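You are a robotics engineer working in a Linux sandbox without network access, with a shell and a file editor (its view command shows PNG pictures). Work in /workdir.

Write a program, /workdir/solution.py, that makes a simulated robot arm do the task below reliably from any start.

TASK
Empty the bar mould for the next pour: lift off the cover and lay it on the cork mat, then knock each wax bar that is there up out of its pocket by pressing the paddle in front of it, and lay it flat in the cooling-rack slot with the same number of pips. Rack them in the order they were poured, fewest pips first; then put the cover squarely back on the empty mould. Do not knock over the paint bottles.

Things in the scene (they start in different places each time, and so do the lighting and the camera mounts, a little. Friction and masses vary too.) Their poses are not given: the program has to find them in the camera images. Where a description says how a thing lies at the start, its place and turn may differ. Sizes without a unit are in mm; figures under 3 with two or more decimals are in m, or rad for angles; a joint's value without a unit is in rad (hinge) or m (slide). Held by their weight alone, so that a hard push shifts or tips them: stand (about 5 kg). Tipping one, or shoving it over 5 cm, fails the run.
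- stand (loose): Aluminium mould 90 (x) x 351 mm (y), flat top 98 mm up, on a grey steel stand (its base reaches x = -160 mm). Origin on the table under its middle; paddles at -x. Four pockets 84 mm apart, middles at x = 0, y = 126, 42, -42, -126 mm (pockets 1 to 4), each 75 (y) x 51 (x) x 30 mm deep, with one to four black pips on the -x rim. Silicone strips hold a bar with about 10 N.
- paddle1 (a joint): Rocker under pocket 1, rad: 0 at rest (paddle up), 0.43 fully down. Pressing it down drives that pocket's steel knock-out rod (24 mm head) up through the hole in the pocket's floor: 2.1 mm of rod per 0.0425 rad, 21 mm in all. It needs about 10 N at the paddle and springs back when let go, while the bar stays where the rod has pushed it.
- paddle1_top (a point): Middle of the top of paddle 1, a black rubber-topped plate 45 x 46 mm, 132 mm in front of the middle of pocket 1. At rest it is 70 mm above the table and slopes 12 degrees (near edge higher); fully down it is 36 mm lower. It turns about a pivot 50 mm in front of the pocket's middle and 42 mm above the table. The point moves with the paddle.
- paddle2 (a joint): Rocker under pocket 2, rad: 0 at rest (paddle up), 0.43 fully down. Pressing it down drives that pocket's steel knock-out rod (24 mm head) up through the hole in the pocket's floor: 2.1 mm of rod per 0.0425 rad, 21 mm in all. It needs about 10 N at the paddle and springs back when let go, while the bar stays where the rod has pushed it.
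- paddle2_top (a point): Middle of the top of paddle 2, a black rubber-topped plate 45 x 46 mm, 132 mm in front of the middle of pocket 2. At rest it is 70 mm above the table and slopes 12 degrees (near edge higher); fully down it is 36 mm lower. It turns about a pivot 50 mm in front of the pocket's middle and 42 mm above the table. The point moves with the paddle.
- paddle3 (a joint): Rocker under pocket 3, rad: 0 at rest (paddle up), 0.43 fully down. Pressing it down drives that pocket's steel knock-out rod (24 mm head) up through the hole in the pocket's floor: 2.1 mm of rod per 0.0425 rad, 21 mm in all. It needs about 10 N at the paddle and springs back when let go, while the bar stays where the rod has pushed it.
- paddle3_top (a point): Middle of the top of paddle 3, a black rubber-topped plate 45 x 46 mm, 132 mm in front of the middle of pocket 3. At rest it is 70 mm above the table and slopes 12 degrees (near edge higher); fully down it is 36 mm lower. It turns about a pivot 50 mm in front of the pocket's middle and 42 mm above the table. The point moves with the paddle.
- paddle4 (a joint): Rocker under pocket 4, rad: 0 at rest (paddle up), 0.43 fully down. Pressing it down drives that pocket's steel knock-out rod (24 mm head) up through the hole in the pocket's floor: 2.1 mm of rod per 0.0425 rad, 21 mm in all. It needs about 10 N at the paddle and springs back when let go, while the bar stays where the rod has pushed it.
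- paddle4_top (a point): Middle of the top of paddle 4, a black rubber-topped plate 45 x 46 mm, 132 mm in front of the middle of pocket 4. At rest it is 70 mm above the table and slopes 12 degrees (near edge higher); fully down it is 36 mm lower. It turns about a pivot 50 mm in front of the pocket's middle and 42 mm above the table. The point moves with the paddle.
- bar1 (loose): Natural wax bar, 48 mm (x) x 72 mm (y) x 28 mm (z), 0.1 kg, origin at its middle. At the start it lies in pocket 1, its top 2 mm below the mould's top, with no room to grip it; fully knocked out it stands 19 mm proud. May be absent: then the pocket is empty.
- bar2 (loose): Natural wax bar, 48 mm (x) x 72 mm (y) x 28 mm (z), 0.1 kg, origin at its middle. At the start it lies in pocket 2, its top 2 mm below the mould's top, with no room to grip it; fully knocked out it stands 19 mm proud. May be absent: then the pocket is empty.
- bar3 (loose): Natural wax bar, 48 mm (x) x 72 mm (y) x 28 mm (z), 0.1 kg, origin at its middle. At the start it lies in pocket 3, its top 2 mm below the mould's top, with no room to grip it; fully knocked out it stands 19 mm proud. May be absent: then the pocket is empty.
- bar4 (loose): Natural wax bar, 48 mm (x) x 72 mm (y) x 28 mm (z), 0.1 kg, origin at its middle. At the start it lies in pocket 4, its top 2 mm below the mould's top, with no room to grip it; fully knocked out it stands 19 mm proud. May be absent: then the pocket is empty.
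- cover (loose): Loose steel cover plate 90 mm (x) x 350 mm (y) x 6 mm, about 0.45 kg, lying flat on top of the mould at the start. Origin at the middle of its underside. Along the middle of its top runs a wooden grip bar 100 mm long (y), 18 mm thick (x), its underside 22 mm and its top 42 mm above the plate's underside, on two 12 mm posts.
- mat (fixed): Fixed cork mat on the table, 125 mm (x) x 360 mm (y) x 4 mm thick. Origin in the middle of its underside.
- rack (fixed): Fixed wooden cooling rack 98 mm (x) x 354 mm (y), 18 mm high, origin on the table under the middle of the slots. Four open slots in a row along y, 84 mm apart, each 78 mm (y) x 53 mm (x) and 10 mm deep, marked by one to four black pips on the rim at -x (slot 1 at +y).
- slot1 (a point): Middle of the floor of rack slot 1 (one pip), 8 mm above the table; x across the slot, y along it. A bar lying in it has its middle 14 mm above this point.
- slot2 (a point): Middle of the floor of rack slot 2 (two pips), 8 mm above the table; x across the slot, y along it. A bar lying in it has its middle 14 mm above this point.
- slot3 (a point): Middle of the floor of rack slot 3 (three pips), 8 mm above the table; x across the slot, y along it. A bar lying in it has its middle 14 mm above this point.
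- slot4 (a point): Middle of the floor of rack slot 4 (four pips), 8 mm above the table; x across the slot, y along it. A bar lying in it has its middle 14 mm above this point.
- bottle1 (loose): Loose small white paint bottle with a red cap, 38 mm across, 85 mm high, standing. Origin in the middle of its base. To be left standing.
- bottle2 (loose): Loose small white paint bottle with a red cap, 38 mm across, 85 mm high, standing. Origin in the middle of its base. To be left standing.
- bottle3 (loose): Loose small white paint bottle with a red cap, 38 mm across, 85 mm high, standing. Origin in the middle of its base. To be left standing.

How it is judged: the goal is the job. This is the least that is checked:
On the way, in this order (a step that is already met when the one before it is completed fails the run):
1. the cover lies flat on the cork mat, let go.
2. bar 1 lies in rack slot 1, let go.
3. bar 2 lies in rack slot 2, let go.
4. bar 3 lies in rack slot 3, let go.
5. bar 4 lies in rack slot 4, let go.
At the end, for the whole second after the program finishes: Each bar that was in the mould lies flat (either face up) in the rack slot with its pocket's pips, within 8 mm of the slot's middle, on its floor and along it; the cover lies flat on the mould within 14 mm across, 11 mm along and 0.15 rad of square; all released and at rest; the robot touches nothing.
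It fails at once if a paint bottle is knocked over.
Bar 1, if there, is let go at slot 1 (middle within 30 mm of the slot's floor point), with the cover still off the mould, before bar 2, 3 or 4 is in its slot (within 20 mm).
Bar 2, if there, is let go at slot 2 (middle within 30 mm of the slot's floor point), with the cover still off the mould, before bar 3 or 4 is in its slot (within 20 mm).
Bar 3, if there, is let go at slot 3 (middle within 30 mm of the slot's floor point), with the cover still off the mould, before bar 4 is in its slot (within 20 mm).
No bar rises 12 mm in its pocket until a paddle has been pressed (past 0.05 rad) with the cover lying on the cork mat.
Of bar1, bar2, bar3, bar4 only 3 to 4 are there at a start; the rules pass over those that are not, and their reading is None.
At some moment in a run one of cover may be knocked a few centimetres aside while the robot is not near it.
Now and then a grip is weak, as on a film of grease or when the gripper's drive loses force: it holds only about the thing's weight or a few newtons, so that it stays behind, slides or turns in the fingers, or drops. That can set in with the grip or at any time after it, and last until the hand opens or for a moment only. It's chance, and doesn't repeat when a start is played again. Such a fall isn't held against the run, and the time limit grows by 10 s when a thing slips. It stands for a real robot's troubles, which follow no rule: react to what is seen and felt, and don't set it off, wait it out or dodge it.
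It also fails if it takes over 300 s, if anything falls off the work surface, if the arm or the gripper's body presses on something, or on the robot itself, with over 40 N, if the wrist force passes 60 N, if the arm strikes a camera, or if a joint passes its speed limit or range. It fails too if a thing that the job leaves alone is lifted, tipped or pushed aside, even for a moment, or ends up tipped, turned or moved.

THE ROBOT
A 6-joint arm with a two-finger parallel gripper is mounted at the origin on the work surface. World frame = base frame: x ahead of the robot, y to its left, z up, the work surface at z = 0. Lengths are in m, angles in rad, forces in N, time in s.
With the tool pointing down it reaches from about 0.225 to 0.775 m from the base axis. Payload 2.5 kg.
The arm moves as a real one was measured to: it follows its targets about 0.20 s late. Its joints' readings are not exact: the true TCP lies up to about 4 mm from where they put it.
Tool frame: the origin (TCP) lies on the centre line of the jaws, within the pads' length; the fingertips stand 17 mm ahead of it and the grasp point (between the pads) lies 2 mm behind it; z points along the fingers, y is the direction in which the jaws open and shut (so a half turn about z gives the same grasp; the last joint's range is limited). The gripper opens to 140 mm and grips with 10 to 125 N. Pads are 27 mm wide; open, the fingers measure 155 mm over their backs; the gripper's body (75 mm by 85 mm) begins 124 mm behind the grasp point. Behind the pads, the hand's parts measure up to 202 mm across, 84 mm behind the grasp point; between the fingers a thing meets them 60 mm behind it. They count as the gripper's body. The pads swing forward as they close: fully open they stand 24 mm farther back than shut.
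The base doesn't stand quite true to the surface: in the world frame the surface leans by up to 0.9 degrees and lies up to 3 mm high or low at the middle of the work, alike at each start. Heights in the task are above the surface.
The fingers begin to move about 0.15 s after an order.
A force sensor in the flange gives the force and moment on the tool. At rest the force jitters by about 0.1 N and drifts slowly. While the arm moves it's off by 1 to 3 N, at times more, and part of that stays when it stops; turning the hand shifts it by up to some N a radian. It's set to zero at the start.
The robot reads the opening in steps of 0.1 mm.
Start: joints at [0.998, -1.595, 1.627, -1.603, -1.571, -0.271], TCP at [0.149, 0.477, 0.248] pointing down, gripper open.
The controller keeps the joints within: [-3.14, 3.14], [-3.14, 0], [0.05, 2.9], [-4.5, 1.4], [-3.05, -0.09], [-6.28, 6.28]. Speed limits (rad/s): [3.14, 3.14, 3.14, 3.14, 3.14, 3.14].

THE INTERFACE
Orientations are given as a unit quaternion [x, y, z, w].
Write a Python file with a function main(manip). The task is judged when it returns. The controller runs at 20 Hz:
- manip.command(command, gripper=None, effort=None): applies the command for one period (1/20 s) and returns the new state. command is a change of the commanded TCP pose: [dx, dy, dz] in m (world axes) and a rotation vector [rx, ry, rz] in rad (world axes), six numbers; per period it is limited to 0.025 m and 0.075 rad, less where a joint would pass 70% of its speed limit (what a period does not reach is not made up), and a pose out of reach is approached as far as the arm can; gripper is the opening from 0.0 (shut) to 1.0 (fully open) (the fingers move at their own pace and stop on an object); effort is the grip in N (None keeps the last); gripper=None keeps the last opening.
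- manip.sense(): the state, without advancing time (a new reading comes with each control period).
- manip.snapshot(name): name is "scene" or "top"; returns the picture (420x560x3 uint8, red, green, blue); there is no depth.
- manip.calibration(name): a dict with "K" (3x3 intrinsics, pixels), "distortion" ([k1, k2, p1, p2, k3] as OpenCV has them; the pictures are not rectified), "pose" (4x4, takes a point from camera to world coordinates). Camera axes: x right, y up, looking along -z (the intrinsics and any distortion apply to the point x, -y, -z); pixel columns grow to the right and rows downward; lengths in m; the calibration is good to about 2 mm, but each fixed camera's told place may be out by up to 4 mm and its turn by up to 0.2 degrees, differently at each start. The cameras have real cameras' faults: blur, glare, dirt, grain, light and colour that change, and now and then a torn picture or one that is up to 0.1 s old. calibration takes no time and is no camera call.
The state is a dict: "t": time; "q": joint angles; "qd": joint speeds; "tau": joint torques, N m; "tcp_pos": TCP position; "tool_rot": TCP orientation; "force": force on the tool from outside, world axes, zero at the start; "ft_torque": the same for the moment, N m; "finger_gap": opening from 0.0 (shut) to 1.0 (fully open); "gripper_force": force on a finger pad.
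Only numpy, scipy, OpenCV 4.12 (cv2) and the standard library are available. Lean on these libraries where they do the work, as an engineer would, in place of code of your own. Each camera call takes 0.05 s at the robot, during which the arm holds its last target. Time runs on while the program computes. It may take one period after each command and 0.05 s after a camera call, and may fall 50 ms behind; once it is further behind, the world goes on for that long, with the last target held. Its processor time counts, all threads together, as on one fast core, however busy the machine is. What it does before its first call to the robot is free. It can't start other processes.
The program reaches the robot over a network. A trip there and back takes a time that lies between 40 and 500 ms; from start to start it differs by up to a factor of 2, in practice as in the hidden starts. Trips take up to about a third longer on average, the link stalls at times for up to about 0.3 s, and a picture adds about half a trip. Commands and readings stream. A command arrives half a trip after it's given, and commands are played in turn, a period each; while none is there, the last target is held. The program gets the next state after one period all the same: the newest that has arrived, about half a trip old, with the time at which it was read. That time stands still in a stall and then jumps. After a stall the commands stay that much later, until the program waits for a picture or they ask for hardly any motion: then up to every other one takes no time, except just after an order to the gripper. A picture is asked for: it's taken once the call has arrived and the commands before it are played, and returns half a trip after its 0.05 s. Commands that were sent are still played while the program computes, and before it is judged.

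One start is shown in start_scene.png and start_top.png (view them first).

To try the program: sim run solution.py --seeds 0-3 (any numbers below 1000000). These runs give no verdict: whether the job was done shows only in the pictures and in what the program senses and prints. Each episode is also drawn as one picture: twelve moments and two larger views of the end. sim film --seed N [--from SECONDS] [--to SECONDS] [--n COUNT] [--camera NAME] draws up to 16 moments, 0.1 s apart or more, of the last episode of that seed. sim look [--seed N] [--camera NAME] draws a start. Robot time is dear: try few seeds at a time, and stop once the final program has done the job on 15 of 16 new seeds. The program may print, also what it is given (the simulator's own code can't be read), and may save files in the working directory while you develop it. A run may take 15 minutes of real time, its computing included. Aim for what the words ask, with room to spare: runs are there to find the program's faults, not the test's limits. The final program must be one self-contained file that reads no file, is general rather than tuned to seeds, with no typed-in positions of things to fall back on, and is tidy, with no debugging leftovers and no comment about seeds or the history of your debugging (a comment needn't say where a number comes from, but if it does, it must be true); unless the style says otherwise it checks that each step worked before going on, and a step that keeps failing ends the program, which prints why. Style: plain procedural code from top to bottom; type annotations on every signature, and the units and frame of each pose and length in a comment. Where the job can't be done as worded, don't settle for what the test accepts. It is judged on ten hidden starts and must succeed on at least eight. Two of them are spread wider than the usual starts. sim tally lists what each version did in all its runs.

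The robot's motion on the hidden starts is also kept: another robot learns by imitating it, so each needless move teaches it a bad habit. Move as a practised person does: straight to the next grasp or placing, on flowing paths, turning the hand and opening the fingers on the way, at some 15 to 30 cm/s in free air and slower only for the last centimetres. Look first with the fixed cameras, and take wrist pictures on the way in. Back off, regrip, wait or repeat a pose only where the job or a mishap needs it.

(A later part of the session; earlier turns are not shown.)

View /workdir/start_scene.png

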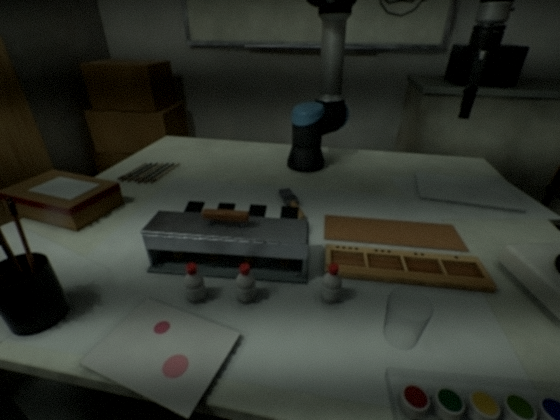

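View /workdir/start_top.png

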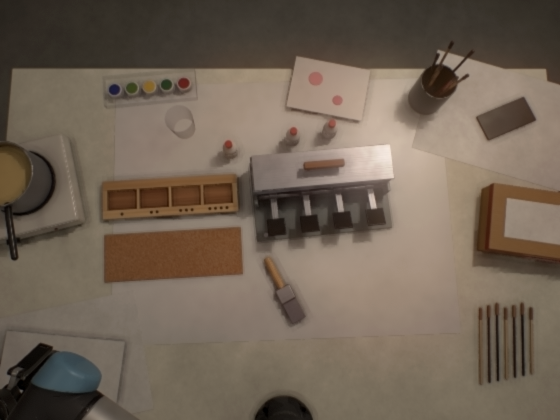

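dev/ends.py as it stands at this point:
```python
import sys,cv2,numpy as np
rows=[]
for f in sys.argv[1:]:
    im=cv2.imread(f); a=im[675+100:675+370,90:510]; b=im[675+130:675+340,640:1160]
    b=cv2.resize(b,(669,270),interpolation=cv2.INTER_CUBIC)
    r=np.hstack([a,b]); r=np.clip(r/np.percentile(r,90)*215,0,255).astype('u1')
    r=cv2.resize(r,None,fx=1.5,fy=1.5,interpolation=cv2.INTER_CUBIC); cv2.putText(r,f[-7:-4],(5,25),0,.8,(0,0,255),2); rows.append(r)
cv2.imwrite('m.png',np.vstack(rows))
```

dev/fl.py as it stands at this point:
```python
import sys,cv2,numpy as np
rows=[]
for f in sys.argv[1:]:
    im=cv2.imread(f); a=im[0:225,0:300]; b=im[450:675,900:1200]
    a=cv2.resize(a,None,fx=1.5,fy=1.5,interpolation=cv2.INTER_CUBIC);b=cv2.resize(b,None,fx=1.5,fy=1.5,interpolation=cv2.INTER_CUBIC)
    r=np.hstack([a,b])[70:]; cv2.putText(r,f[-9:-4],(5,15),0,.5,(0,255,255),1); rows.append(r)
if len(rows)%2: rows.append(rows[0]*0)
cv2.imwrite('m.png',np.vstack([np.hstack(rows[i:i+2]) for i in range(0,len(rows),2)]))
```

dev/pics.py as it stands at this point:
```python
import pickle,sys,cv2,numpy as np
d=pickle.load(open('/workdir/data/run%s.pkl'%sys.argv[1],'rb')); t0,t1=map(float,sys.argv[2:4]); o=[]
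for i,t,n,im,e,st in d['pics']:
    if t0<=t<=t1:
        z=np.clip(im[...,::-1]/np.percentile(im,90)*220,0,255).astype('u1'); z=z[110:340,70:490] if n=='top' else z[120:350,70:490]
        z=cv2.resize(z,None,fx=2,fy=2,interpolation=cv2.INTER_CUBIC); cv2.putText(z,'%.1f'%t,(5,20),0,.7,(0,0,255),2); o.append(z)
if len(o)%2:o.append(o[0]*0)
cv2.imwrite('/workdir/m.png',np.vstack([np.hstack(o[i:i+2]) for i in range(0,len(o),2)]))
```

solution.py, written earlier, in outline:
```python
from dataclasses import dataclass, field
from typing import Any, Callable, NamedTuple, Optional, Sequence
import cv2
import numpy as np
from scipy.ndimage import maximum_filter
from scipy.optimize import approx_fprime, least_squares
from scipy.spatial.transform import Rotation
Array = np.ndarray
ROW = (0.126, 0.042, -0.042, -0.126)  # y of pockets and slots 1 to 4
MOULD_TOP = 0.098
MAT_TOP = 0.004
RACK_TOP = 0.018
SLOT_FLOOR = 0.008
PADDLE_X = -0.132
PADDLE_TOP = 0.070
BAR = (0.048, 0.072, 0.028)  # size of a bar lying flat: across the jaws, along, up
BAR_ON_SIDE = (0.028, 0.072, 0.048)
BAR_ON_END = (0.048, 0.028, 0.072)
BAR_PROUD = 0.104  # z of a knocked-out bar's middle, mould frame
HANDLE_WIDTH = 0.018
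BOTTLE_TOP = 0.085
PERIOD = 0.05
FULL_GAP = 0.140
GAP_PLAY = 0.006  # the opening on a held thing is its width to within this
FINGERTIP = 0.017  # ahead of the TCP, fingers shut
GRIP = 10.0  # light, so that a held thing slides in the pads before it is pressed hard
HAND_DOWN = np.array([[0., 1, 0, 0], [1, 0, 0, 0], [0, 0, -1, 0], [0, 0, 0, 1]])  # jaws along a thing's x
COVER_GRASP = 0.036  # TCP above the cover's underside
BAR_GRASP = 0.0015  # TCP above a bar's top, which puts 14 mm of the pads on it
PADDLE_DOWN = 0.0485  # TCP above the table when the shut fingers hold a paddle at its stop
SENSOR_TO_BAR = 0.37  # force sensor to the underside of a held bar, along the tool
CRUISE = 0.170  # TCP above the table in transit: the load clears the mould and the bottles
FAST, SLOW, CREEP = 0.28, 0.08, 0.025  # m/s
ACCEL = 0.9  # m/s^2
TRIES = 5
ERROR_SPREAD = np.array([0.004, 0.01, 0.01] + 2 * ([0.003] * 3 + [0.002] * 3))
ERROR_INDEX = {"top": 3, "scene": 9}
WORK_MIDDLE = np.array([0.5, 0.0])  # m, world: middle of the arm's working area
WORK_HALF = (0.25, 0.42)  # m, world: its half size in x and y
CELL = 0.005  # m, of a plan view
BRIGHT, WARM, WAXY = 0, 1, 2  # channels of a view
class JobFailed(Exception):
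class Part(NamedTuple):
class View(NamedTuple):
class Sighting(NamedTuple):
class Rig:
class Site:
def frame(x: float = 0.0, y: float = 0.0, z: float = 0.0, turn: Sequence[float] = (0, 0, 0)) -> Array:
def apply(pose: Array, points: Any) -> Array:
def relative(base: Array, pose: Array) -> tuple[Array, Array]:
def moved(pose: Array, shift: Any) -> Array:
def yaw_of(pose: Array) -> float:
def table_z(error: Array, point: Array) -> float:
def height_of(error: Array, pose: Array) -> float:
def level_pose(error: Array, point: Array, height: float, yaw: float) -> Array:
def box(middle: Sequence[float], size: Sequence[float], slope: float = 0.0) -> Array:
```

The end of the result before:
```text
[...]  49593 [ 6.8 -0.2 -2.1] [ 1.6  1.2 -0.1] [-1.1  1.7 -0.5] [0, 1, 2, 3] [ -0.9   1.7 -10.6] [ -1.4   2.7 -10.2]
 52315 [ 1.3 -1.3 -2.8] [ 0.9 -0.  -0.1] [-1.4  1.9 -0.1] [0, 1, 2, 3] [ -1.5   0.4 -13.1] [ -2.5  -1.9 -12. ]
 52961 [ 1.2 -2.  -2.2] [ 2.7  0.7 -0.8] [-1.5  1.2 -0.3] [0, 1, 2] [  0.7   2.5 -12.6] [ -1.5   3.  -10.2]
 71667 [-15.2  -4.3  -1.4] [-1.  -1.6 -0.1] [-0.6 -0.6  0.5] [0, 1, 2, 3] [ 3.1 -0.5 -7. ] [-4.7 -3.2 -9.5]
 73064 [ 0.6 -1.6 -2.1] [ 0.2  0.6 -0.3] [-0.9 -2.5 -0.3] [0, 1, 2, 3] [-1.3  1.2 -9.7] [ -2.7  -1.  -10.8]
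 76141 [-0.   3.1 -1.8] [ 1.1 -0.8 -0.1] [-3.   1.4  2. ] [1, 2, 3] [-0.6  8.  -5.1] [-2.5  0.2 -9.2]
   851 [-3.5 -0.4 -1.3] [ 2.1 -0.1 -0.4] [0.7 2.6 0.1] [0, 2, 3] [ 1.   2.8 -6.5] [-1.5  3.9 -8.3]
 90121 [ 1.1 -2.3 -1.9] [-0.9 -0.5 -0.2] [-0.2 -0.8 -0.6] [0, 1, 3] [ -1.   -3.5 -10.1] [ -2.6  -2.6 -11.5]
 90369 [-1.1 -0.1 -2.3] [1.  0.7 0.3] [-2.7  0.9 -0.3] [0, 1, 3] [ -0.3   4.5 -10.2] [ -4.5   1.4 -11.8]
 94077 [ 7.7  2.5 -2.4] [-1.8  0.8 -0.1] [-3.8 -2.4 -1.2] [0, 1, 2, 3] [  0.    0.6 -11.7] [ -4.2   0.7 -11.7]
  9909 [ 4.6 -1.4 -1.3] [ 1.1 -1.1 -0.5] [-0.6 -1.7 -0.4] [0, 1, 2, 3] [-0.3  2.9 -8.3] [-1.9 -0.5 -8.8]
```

```bash
cd /workdir && awk 'length>120' solution.py; sim run solution.py --seeds 200-203; sim tally | tail -1; python dev/ends.py $(ls -t pics/film_*_20[0-3].png | head -4 | sort)
```

View /workdir/m.png

```text
seed 200: ran (52.23 s, 0.35 s of it while the program computed)
  peaks (forces smoothed over 0.04 s; joint_speed as a share of its limit): {'wrist_N': 34.53, 'joint_speed': 0.26}
  printed:
    done: bars [1, 2, 3] are racked and the cover is back on
seed 201: ran (67.5 s, 0.39 s of it while the program computed)
  peaks (forces smoothed over 0.04 s; joint_speed as a share of its limit): {'wrist_N': 35.7, 'joint_speed': 0.25}
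  printed:
    done: bars [1, 2, 3, 4] are racked and the cover is back on
seed 202: ran (68.93 s, 0.32 s of it while the program computed)
  peaks (forces smoothed over 0.04 s; joint_speed as a share of its limit): {'wrist_N': 38.89, 'joint_speed': 0.27}
  printed:
    bar 1 stayed in its pocket; taking it again
    done: bars [1, 2, 3, 4] are racked and the cover is back on
seed 203: ran (70.43 s, 0.42 s of it while the program computed)
  peaks (forces smoothed over 0.04 s; joint_speed as a share of its limit): {'wrist_N': 41.74, 'joint_speed': 0.27}
  printed:
    done: bars [1, 2, 3, 4] are racked and the cover is back on
seed 200 drawn, picture: /workdir/pics/film_64_200.png
seed 201 drawn, picture: /workdir/pics/film_64_201.png
seed 202 drawn, picture: /workdir/pics/film_64_202.png
seed 203 drawn, picture: /workdir/pics/film_64_203.png
4 run
version 17, solution.py as it stands: 4 runs, on seeds 200-203; peak wrist force 42 N, highest fall 0 mm, largest shift of a thing to be left alone 0 mm
```

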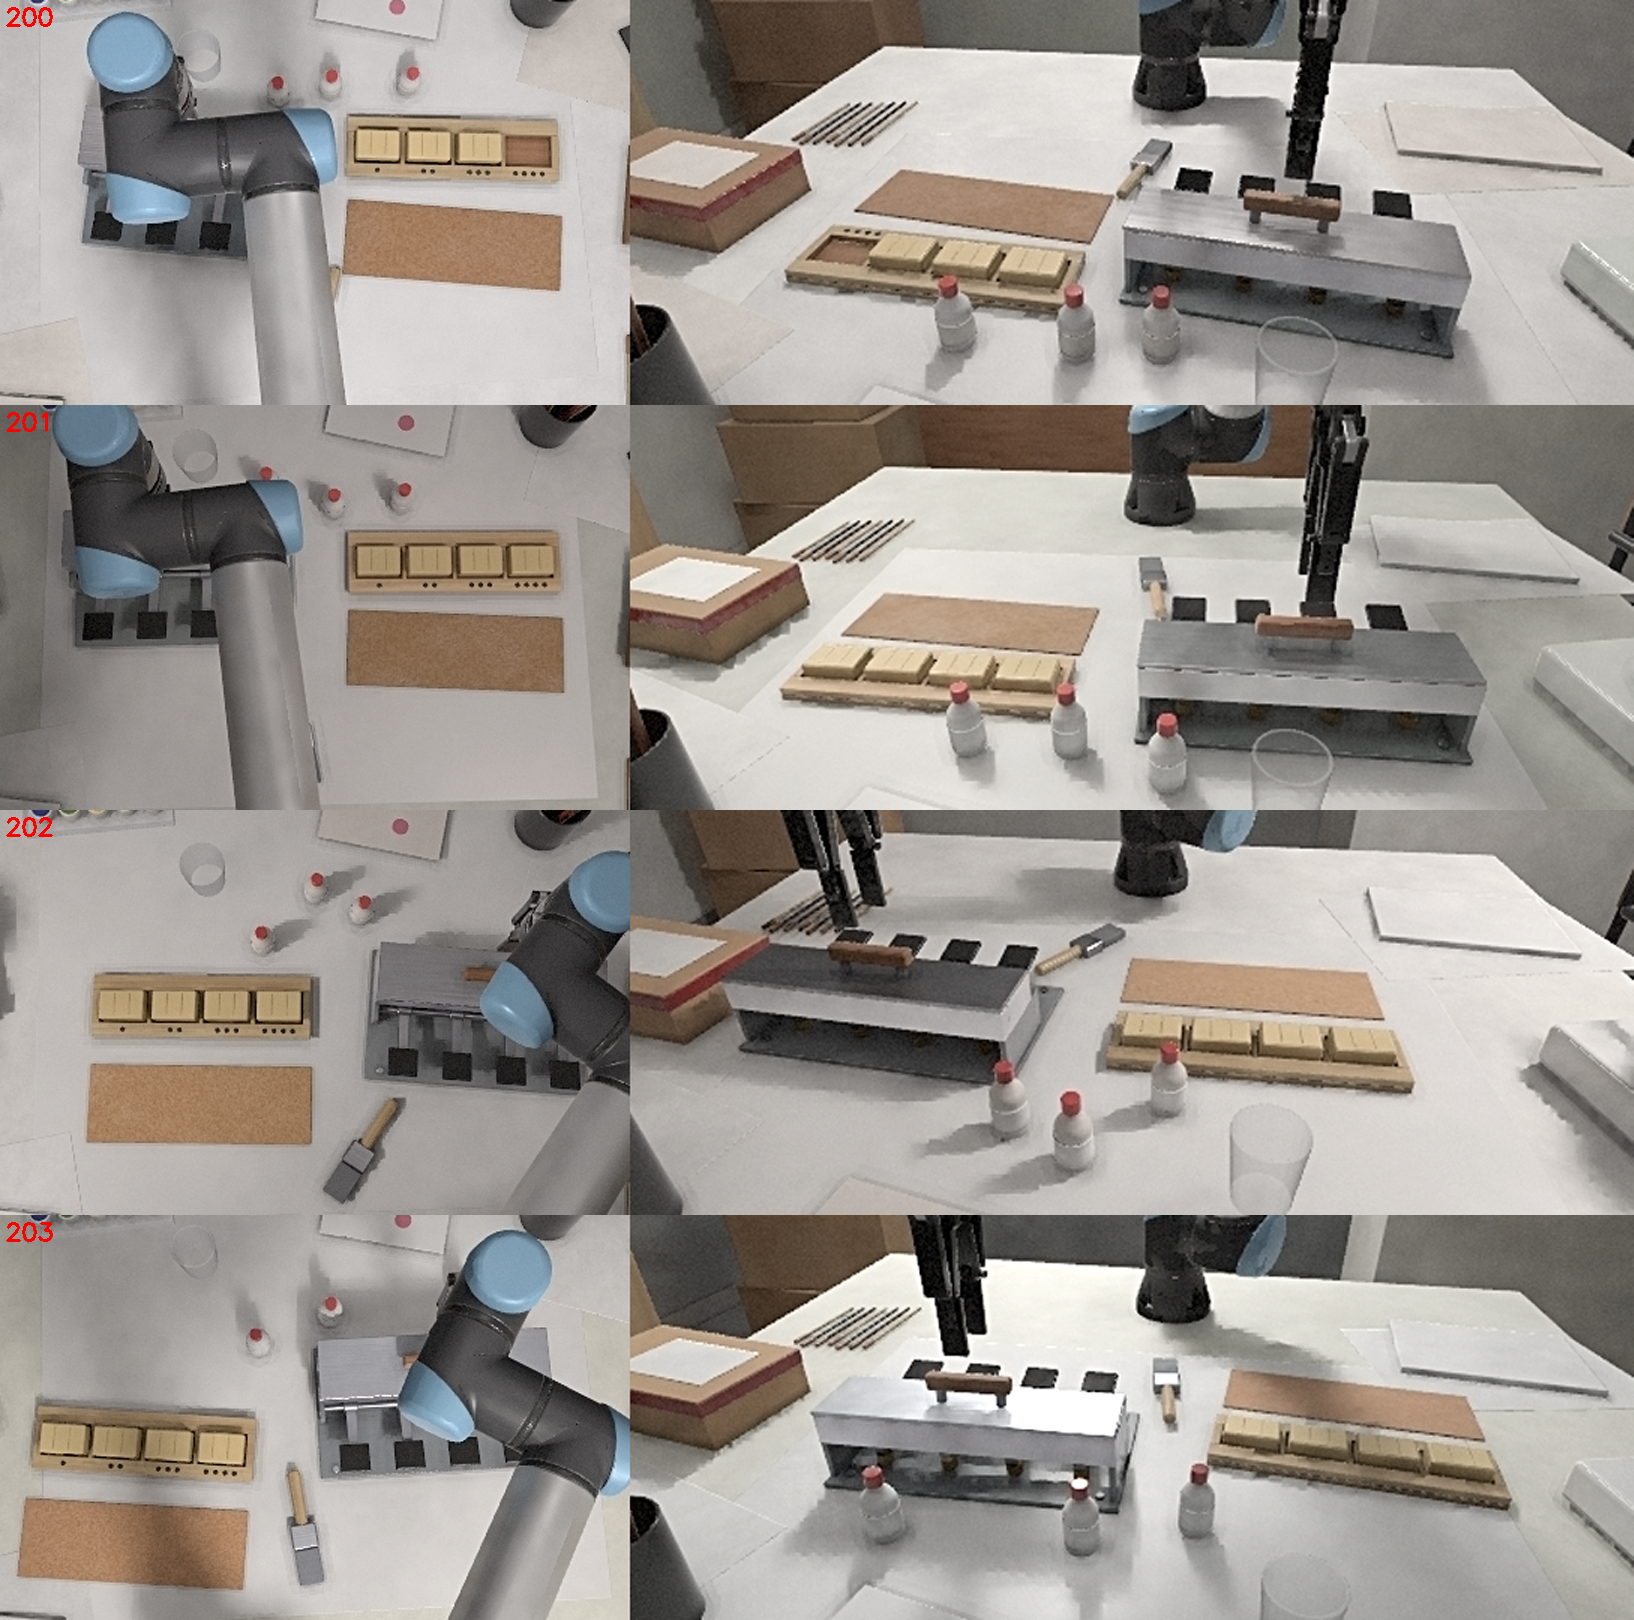

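```bash
cd /workdir && sim run solution.py --seeds 204-207; sim tally | tail -1; python dev/ends.py $(ls -t pics/film_*_20[4-7].png | head -4 | sort)
```

View /workdir/m.png

```text
seed 204: ran (75.31 s, 0.57 s of it while the program computed)
  peaks (forces smoothed over 0.04 s; joint_speed as a share of its limit): {'wrist_N': 34.41, 'joint_speed': 0.28}
  printed:
    bar 2 stayed in its pocket; taking it again
    done: bars [1, 2, 3, 4] are racked and the cover is back on
seed 205: ran (11.08 s, 0.42 s of it while the program computed)
  peaks (forces smoothed over 0.04 s; joint_speed as a share of its limit): {'wrist_N': 33.34, 'joint_speed': 0.21}
  printed:
    stopped: could not make out the bars in the mould
seed 206: ran (60.63 s, 0.32 s of it while the program computed)
  peaks (forces smoothed over 0.04 s; joint_speed as a share of its limit): {'wrist_N': 36.31, 'joint_speed': 0.25}
  printed:
    bar 1 stayed in its pocket; taking it again
    done: bars [1, 2, 3] are racked and the cover is back on
seed 207: ran (81.65 s, 0.32 s of it while the program computed)
  peaks (forces smoothed over 0.04 s; joint_speed as a share of its limit): {'wrist_N': 36.37, 'joint_speed': 0.26}
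  printed:
    the cover is not squarely on the mat; laying it again
    done: bars [1, 2, 3, 4] are racked and the cover is back on
seed 204 drawn, picture: /workdir/pics/film_68_204.png
seed 205 drawn, picture: /workdir/pics/film_68_205.png
seed 206 drawn, picture: /workdir/pics/film_68_206.png
seed 207 drawn, picture: /workdir/pics/film_68_207.png
4 run
version 17, solution.py as it stands: 8 runs, on seeds 200-207; peak wrist force 42 N, highest fall 0 mm, largest shift of a thing to be left alone 82 mm
```

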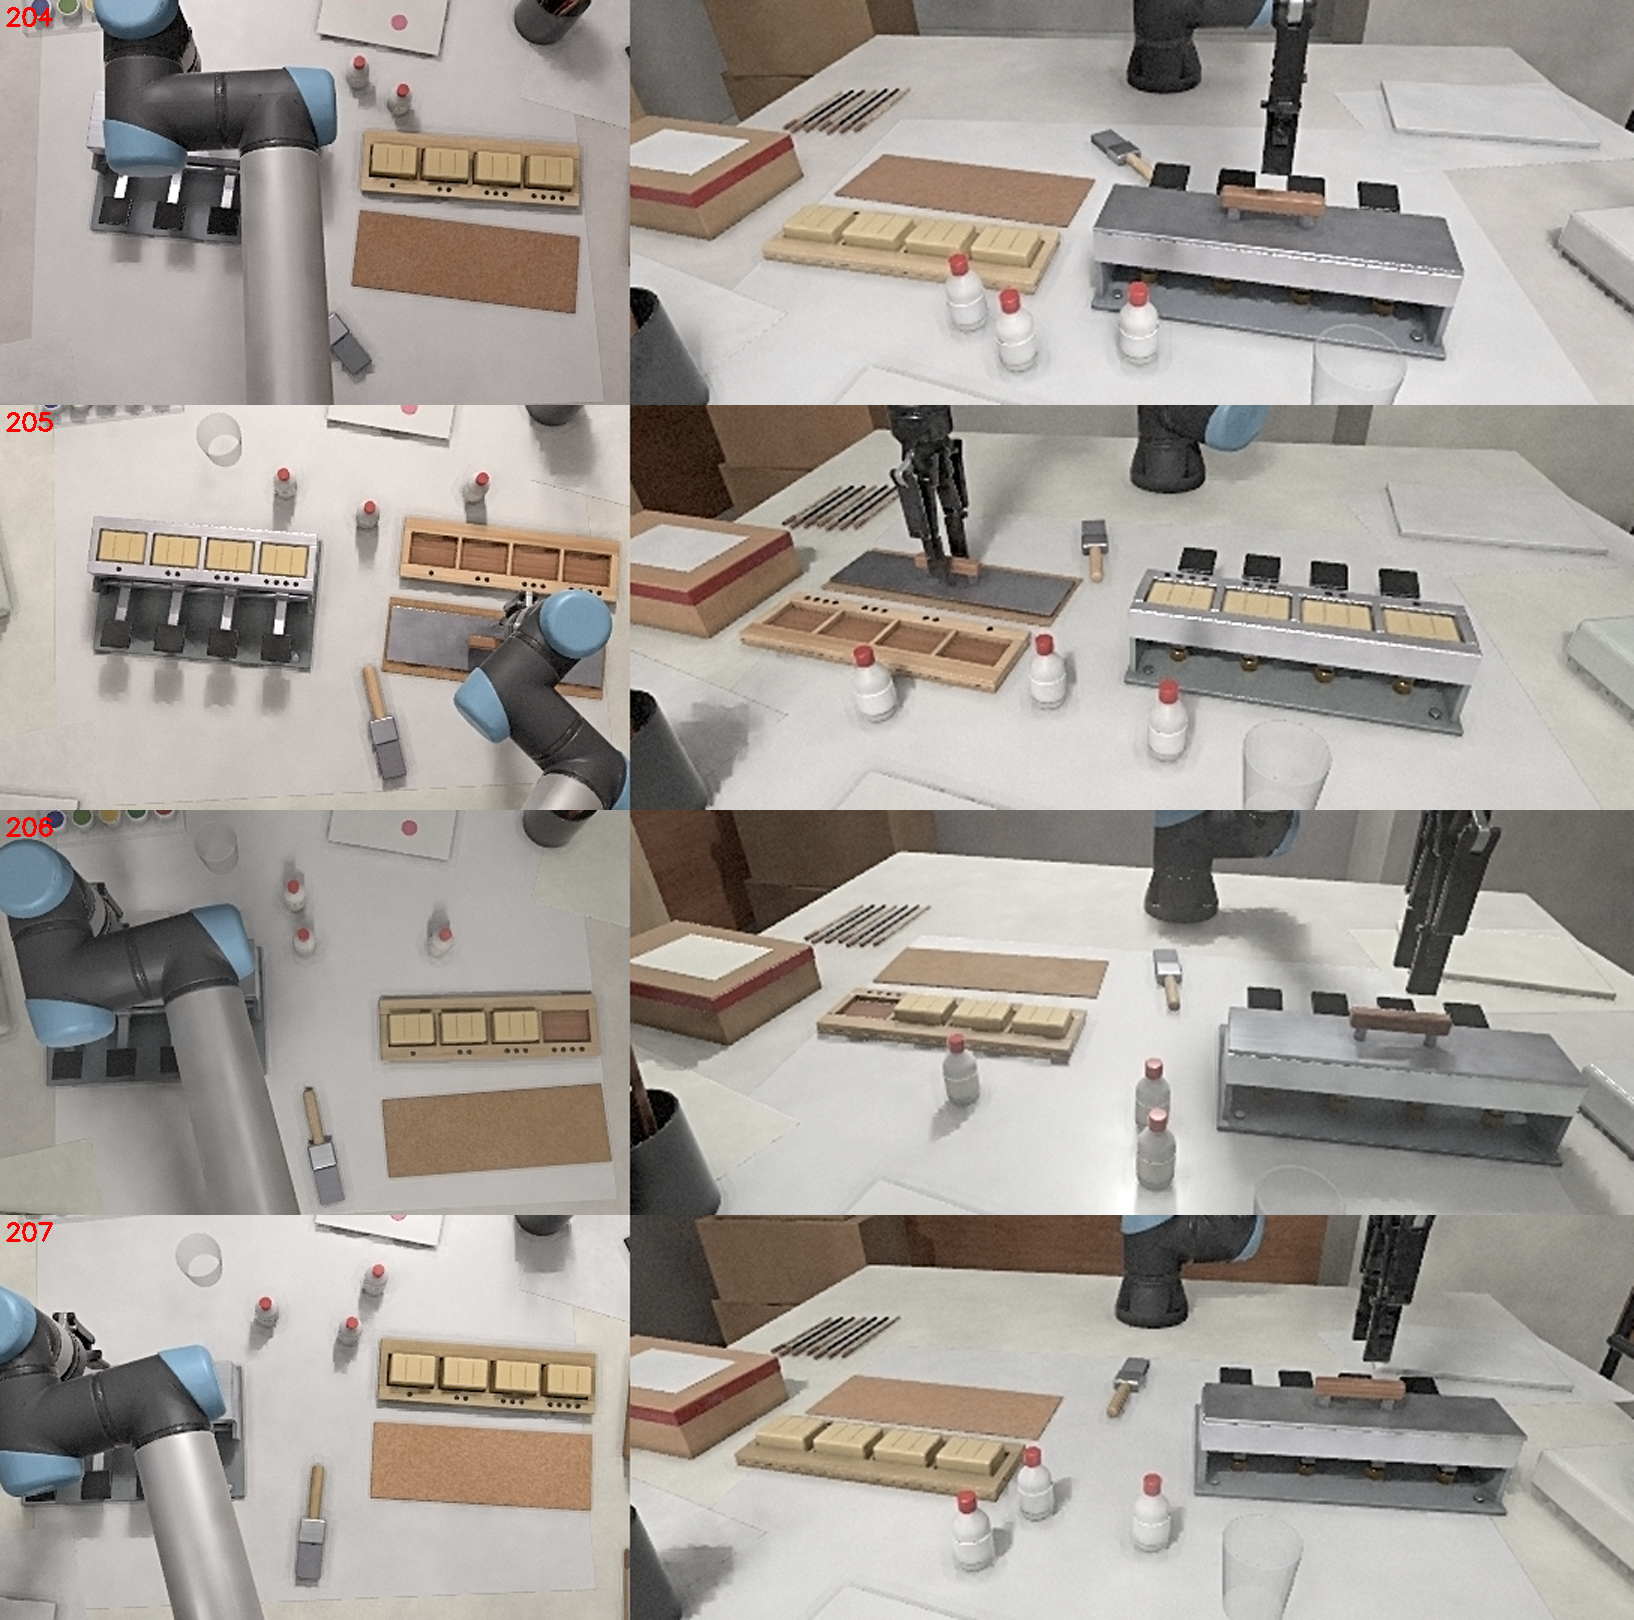

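```bash
cd /workdir && python dev/mk.py && sim run dev/rec.py --seeds 205 | tee o.txt; python dev/fl.py pics/film_68_20{4,5,6,7}.png; cp m.png m2.png; python dev/pics.py $(grep ID o.txt | awk '{print $2}') 0 9.9
```

View /workdir/m.png

View /workdir/m2.png

```text
seed 205: ran (10.93 s, 0.26 s of it while the program computed)
  peaks (forces smoothed over 0.04 s; joint_speed as a share of its limit): {'wrist_N': 33.52, 'joint_speed': 0.21}
  printed:
    ID 26389
    8.0 stopped: could not make out the bars in the mould
seed 205 drawn, picture: /workdir/pics/film_69_205.png
1 run
```

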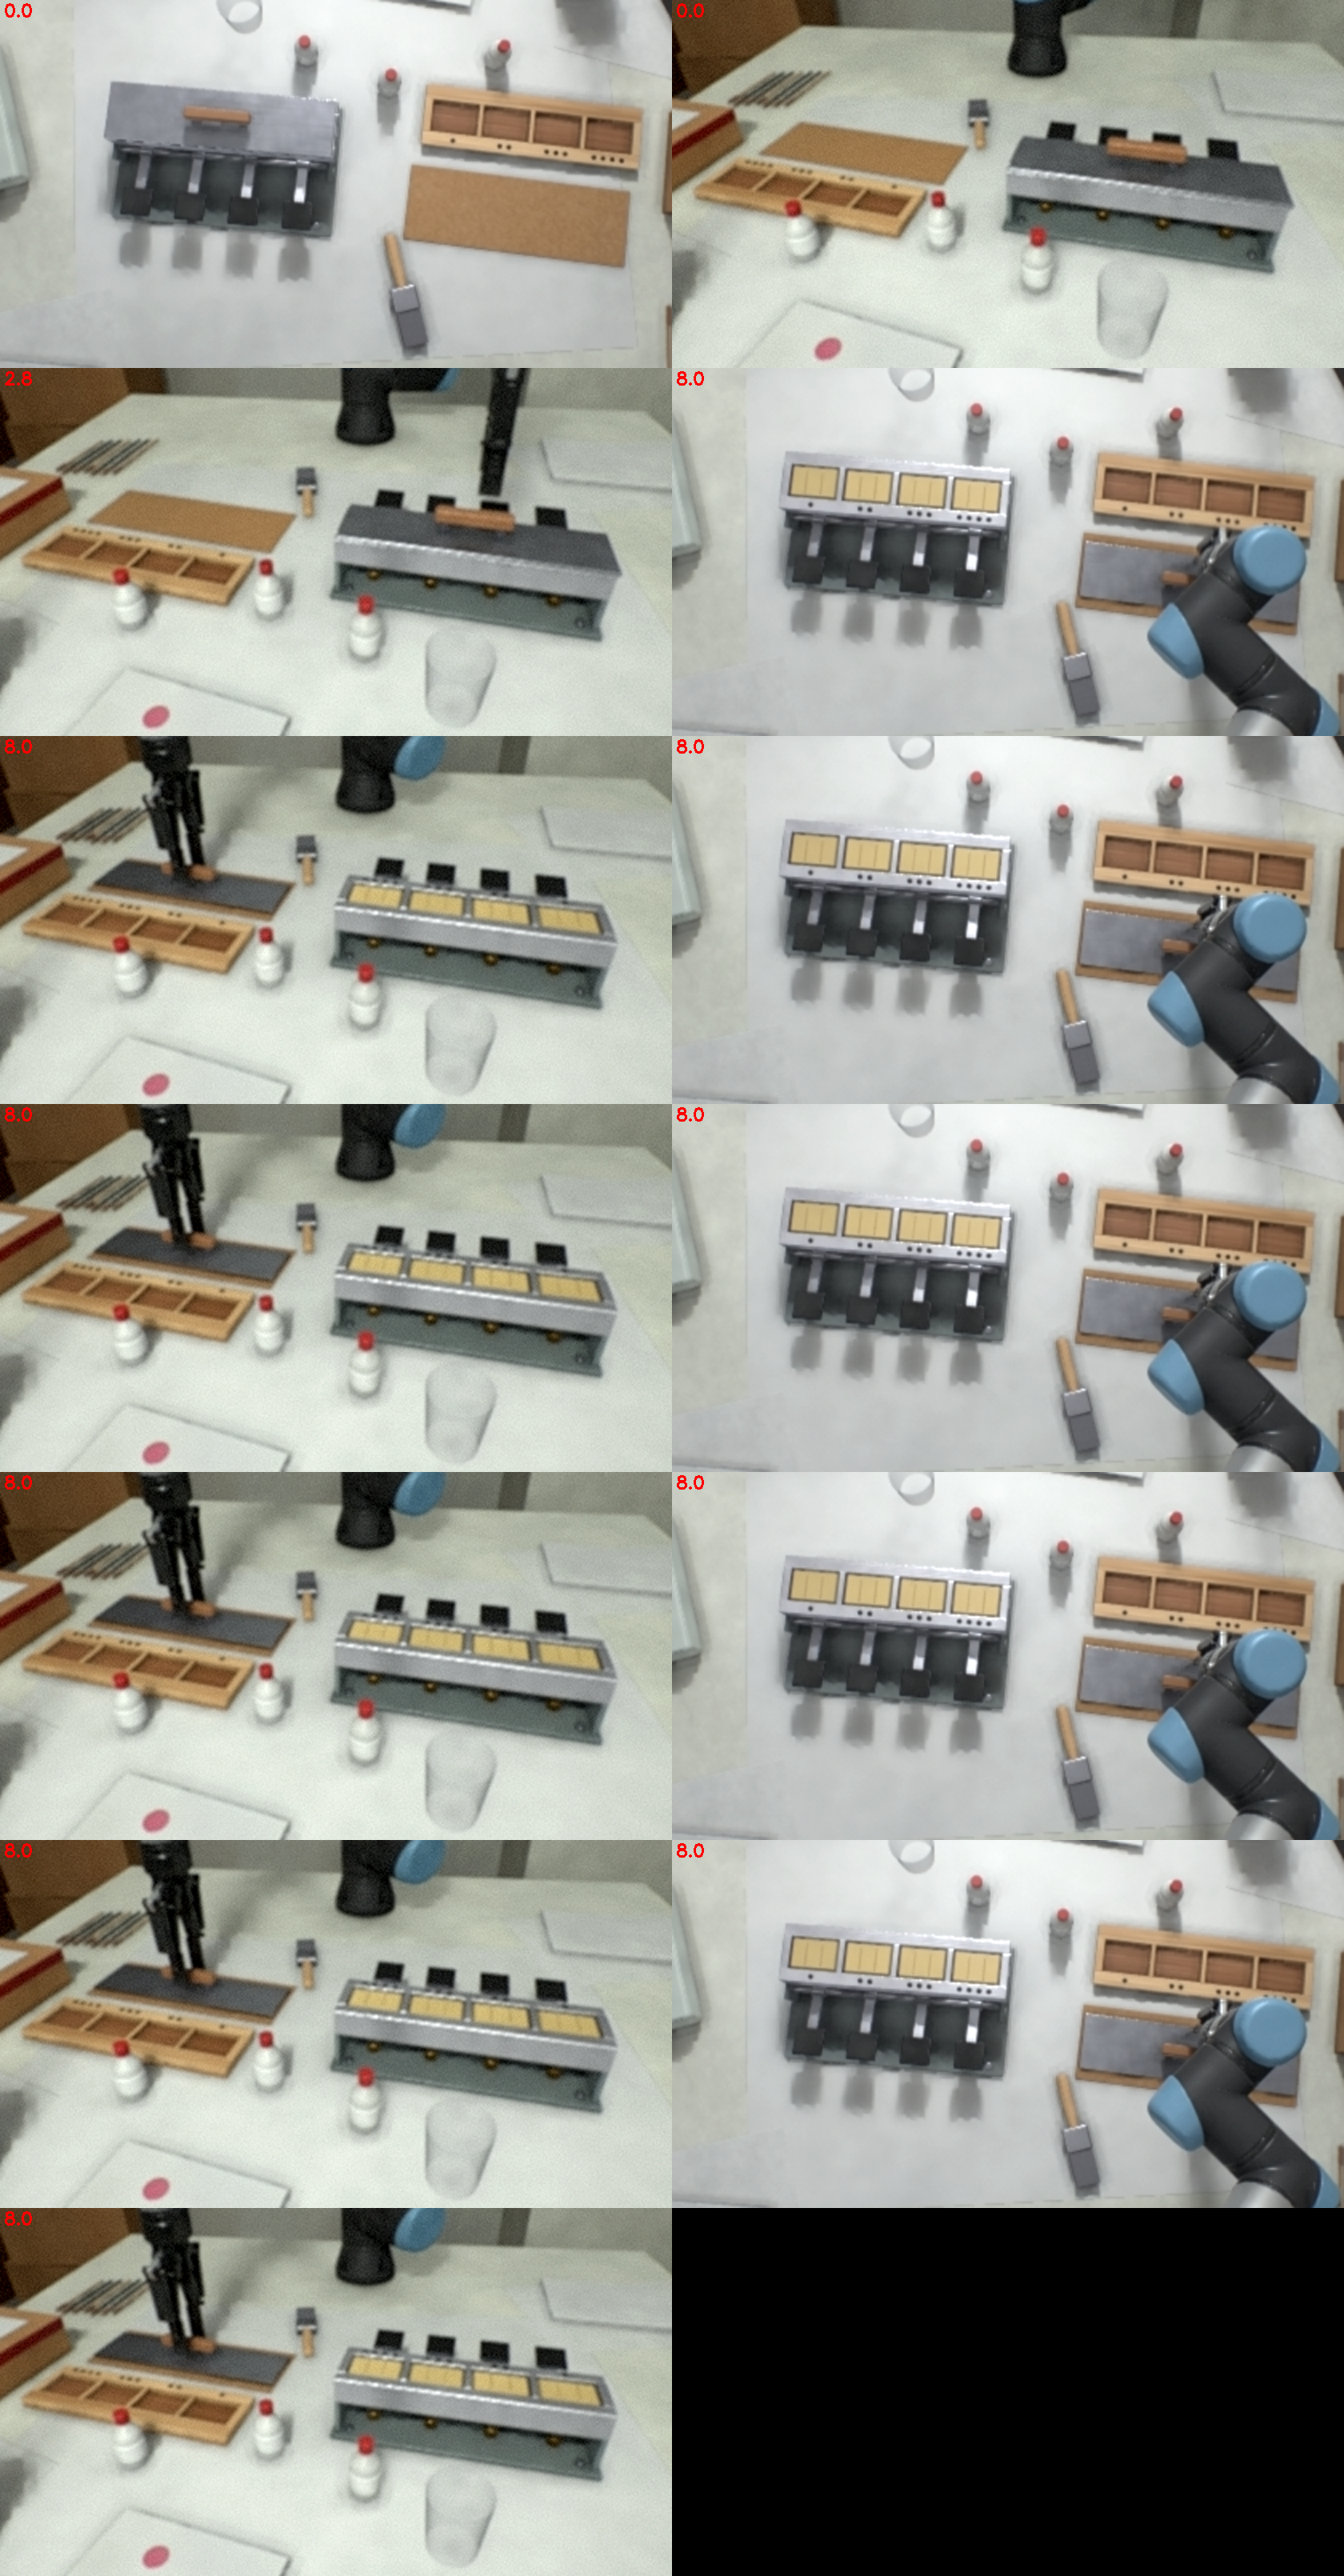

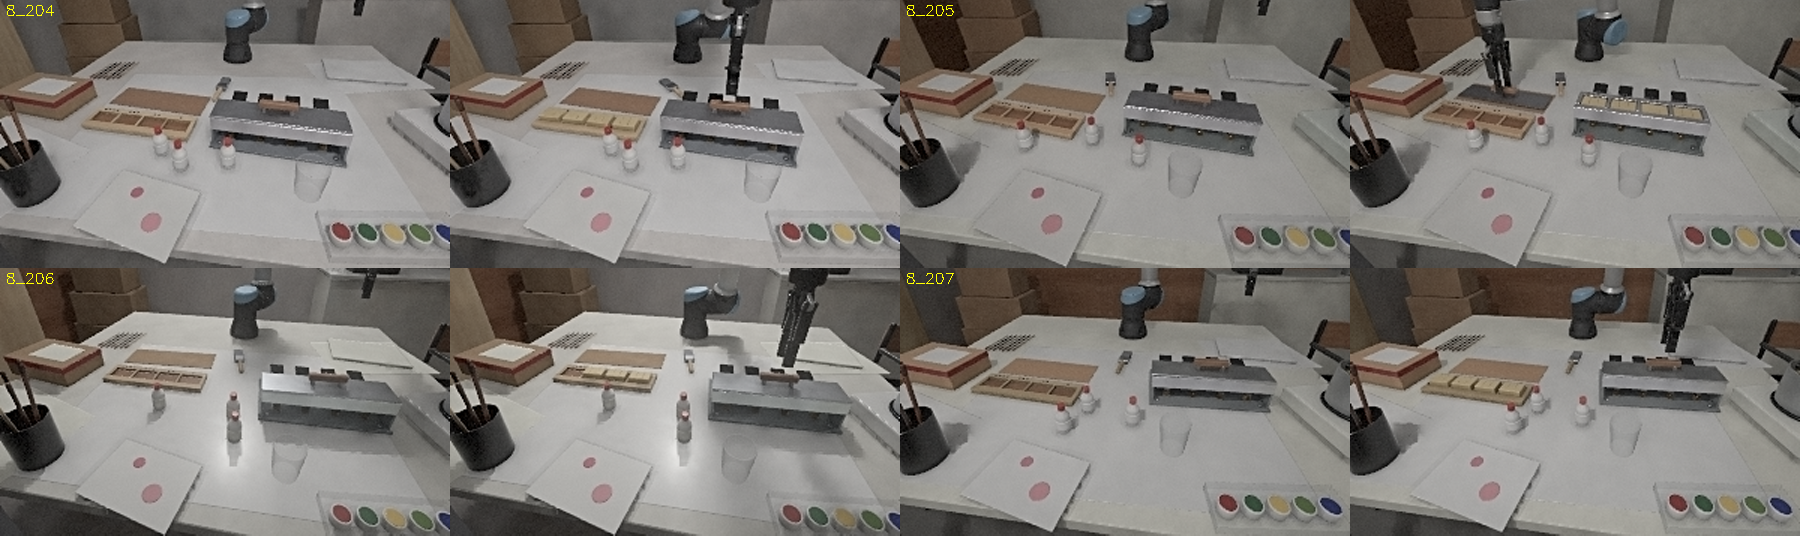

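```bash
cd /workdir && cat > dev/md.py <<'E'
import pickle,glob,sys,numpy as np
sys.path.insert(0,'/workdir')
from solution import *
class M:
    def snapshot(s,n): return s.im[n]
yaws=np.arange(-.6,.61,.05)
BOTH=PADDLES+[Part(HANDLE[0].corners+(0,0,MOULD_TOP),WARM,1)]
for f in sorted(glob.glob('data/run*.pkl')):
    d=pickle.load(open(f,'rb')); m=M(); m.im={p[2]:p[3] for p in d['pics'][:2]}
    rig=Rig(m,d['cal'],np.eye(4),[]); top,scene=look(rig); print(f[8:-4].rjust(6),end=' ')
    for name,model in(('P',PADDLES),('B',BOTH)):
      for r in search(rig,top,model,WORK_MIDDLE,WORK_HALF,0.,yaws,2):
        p=refine([top],r,PADDLES); c=track_cover(rig,[top],p,MOULD_TOP)
        dark=np.median(sample(top.channels[...,0],project(top,apply(p,[[(PADDLE_X,y,PADDLE_TOP) for y in ROW]]))))
        print(name,np.round(p[:2,3]*1e3),'s%.2f d%.1f'%(support(top,p,PADDLES),dark),None if c is None else np.round(np.r_[relative(p,c)[0][:2]*1e3,relative(p,c)[1][2]*100]),end=' | ')
    print()
E
python dev/md.py; sim film --seed 204 --camera scene --n 16
```

```text
 16721 P [ 627. -197.] s1.00 d-1.0 [-0. -1.  0.] | P [ 617. -281.] s0.75 d-0.9 [-0. 83.  0.] | B [ 627. -197.] s1.00 d-1.0 [-0. -1.  0.] | B [ 617. -281.] s0.75 d-0.9 [-0. 83.  0.] | 
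 17030 P [602. 219.] s0.98 d-1.3 [1. 0. 2.] | P [614. 302.] s0.73 d-1.3 [  1. -84.   2.] | B [602. 219.] s0.98 d-1.3 [1. 0. 2.] | B [614. 302.] s0.73 d-1.3 [  1. -84.   2.] | 
 20395 P [ 611. -143.] s1.00 d-1.5 [ 2. -2. -1.] | P [ 625. -225.] s0.76 d-1.5 [ 3. 82. -1.] | B [ 611. -143.] s1.00 d-1.5 [ 2. -2. -1.] | B [ 625. -225.] s0.76 d-1.5 [ 3. 82. -1.] | 
 23095 P [ 610. -204.] s1.00 d-1.3 [ 3. -2. -0.] | P [ 621. -287.] s0.75 d-1.3 [ 3. 82. -0.] | B [ 610. -204.] s1.00 d-1.3 [ 3. -2. -0.] | B [ 621. -287.] s0.75 d-1.3 [ 3. 82. -0.] | 
 24639 P [ 581. -231.] s0.86 d-0.9 [2. 2. 1.] | P [ 648. -185.] s0.55 d-1.1 [-72. -33.  -0.] | B [ 581. -231.] s0.86 d-0.9 [2. 2. 1.] | B [ 648. -185.] s0.55 d-1.1 [-72. -33.  -0.] | 
 26389 P [514. 194.] s0.58 d-0.2 [76.  7. -1.] | P [587. 189.] s0.77 d-0.9 [ 3.  4. -0.] | B [587. 189.] s0.77 d-0.9 [ 3.  4. -0.] | B [514. 194.] s0.58 d-0.2 [76.  7. -1.] | 
 26672 P [542. 303.] s1.00 d-1.4 [ 1. -1. -1.] | P [530. 386.] s0.75 d-1.2 [  1. -85.  -1.] | B [542. 303.] s1.00 d-1.4 [ 1. -1. -1.] | B [530. 386.] s0.75 d-1.2 [  1. -85.  -1.] | 
 30224 P [588. 222.] s0.85 d-1.9 [ 1.  4. -1.] | P [ 625. -252.] s0.68 d-0.9 [-99. -84.  -2.] | B [588. 222.] s0.85 d-1.9 [ 1.  4. -1.] | B [ 625. -252.] s0.68 d-0.9 [-99. -84.  -2.] | 
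 49593 P [ 569. -150.] s0.97 d-1.1 [ 2.  4. -1.] | P [ 572. -234.] s0.73 d-1.1 [ 2. 88. -0.] | B [ 569. -150.] s0.97 d-1.1 [ 2.  4. -1.] | B [ 572. -234.] s0.73 d-1.1 [ 2. 88. -0.] | 
 52315 P [567. 257.] s0.97 d-1.6 [ 2. -2. -0.] | P [556. 175.] s0.75 d-1.6 [ 2. 82. -0.] | B [567. 257.] s0.97 d-1.6 [ 2. -2. -0.] | B [556. 175.] s0.75 d-1.6 [ 2. 82. -0.] | 
 52961 P [ 593. -251.] s0.99 d-1.1 [2. 2. 1.] | P [ 600. -167.] s0.74 d-1.1 [  2. -82.   1.] | B [ 593. -251.] s0.99 d-1.1 [2. 2. 1.] | B [ 600. -167.] s0.74 d-1.1 [  2. -82.   1.] | 
 71667 P [607. 169.] s0.95 d-0.6 [-1.  3.  3.] | P [622. 251.] s0.71 d-0.5 [ -1. -80.   3.] | B [607. 169.] s0.95 d-0.6 [-1.  3.  3.] | B [622. 251.] s0.71 d-0.5 [ -1. -80.   3.] | 
 73064 P [574. 181.] s0.92 d-1.0 [ 2. -3. -0.] | P [588. 264.] s0.67 d-1.0 [  2. -87.  -0.] | B [574. 181.] s0.92 d-1.0 [ 2. -3. -0.] | B [588. 264.] s0.67 d-1.0 [  2. -87.  -0.] | 
 76141 P [602. 164.] s1.00 d-1.3 [ 1.  4. -1.] | P [613. 247.] s0.75 d-1.3 [  1. -80.  -1.] | B [602. 164.] s1.00 d-1.3 [ 1.  4. -1.] | B [613. 247.] s0.75 d-1.3 [  1. -80.  -1.] | 
   851 P [ 645. -143.] s0.98 d-0.9 [ 2.  1. -2.] | P [636. -60.] s0.75 d-0.8 [  2. -83.  -2.] | B [ 645. -143.] s0.98 d-0.9 [ 2.  1. -2.] | B [ 654. -227.] s0.75 d-0.8 [ 2. 85. -1.] | 
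 90121 P [563. 260.] s0.98 d-0.6 [-1.  4. -1.] | P [577. 342.] s0.73 d-0.6 [ -1. -79.  -0.] | B [563. 260.] s0.98 d-0.6 [-1.  4. -1.] | B [577. 342.] s0.73 d-0.6 [ -1. -79.  -0.] | 
 90369 P [601. 148.] s1.00 d-1.3 [ 2.  3. -2.] | P [604. 232.] s0.75 d-1.2 [  2. -81.  -2.] | B [601. 148.] s1.00 d-1.3 [ 2.  3. -2.] | B [604. 232.] s0.75 d-1.2 [  2. -81.  -2.] | 
 94077 P [ 639. -175.] s0.83 d-0.9 [ 3. -4. -1.] | P [ 640. -260.] s0.64 d-0.9 [ 3. 80. -1.] | B [ 639. -175.] s0.83 d-0.9 [ 3. -4. -1.] | B [ 640. -260.] s0.64 d-0.9 [ 3. 80. -1.] | 
  9909 P [ 569. -133.] s0.96 d-1.1 [ 1. -2.  0.] | P [ 584. -216.] s0.74 d-1.1 [ 1. 82.  0.] | B [ 569. -133.] s0.96 d-1.1 [ 1. -2.  0.] | B [ 584. -216.] s0.74 d-1.1 [ 1. 82.  0.] | 
picture: /workdir/pics/part_5_204.png
```

View /workdir/pics/part_5_204.png

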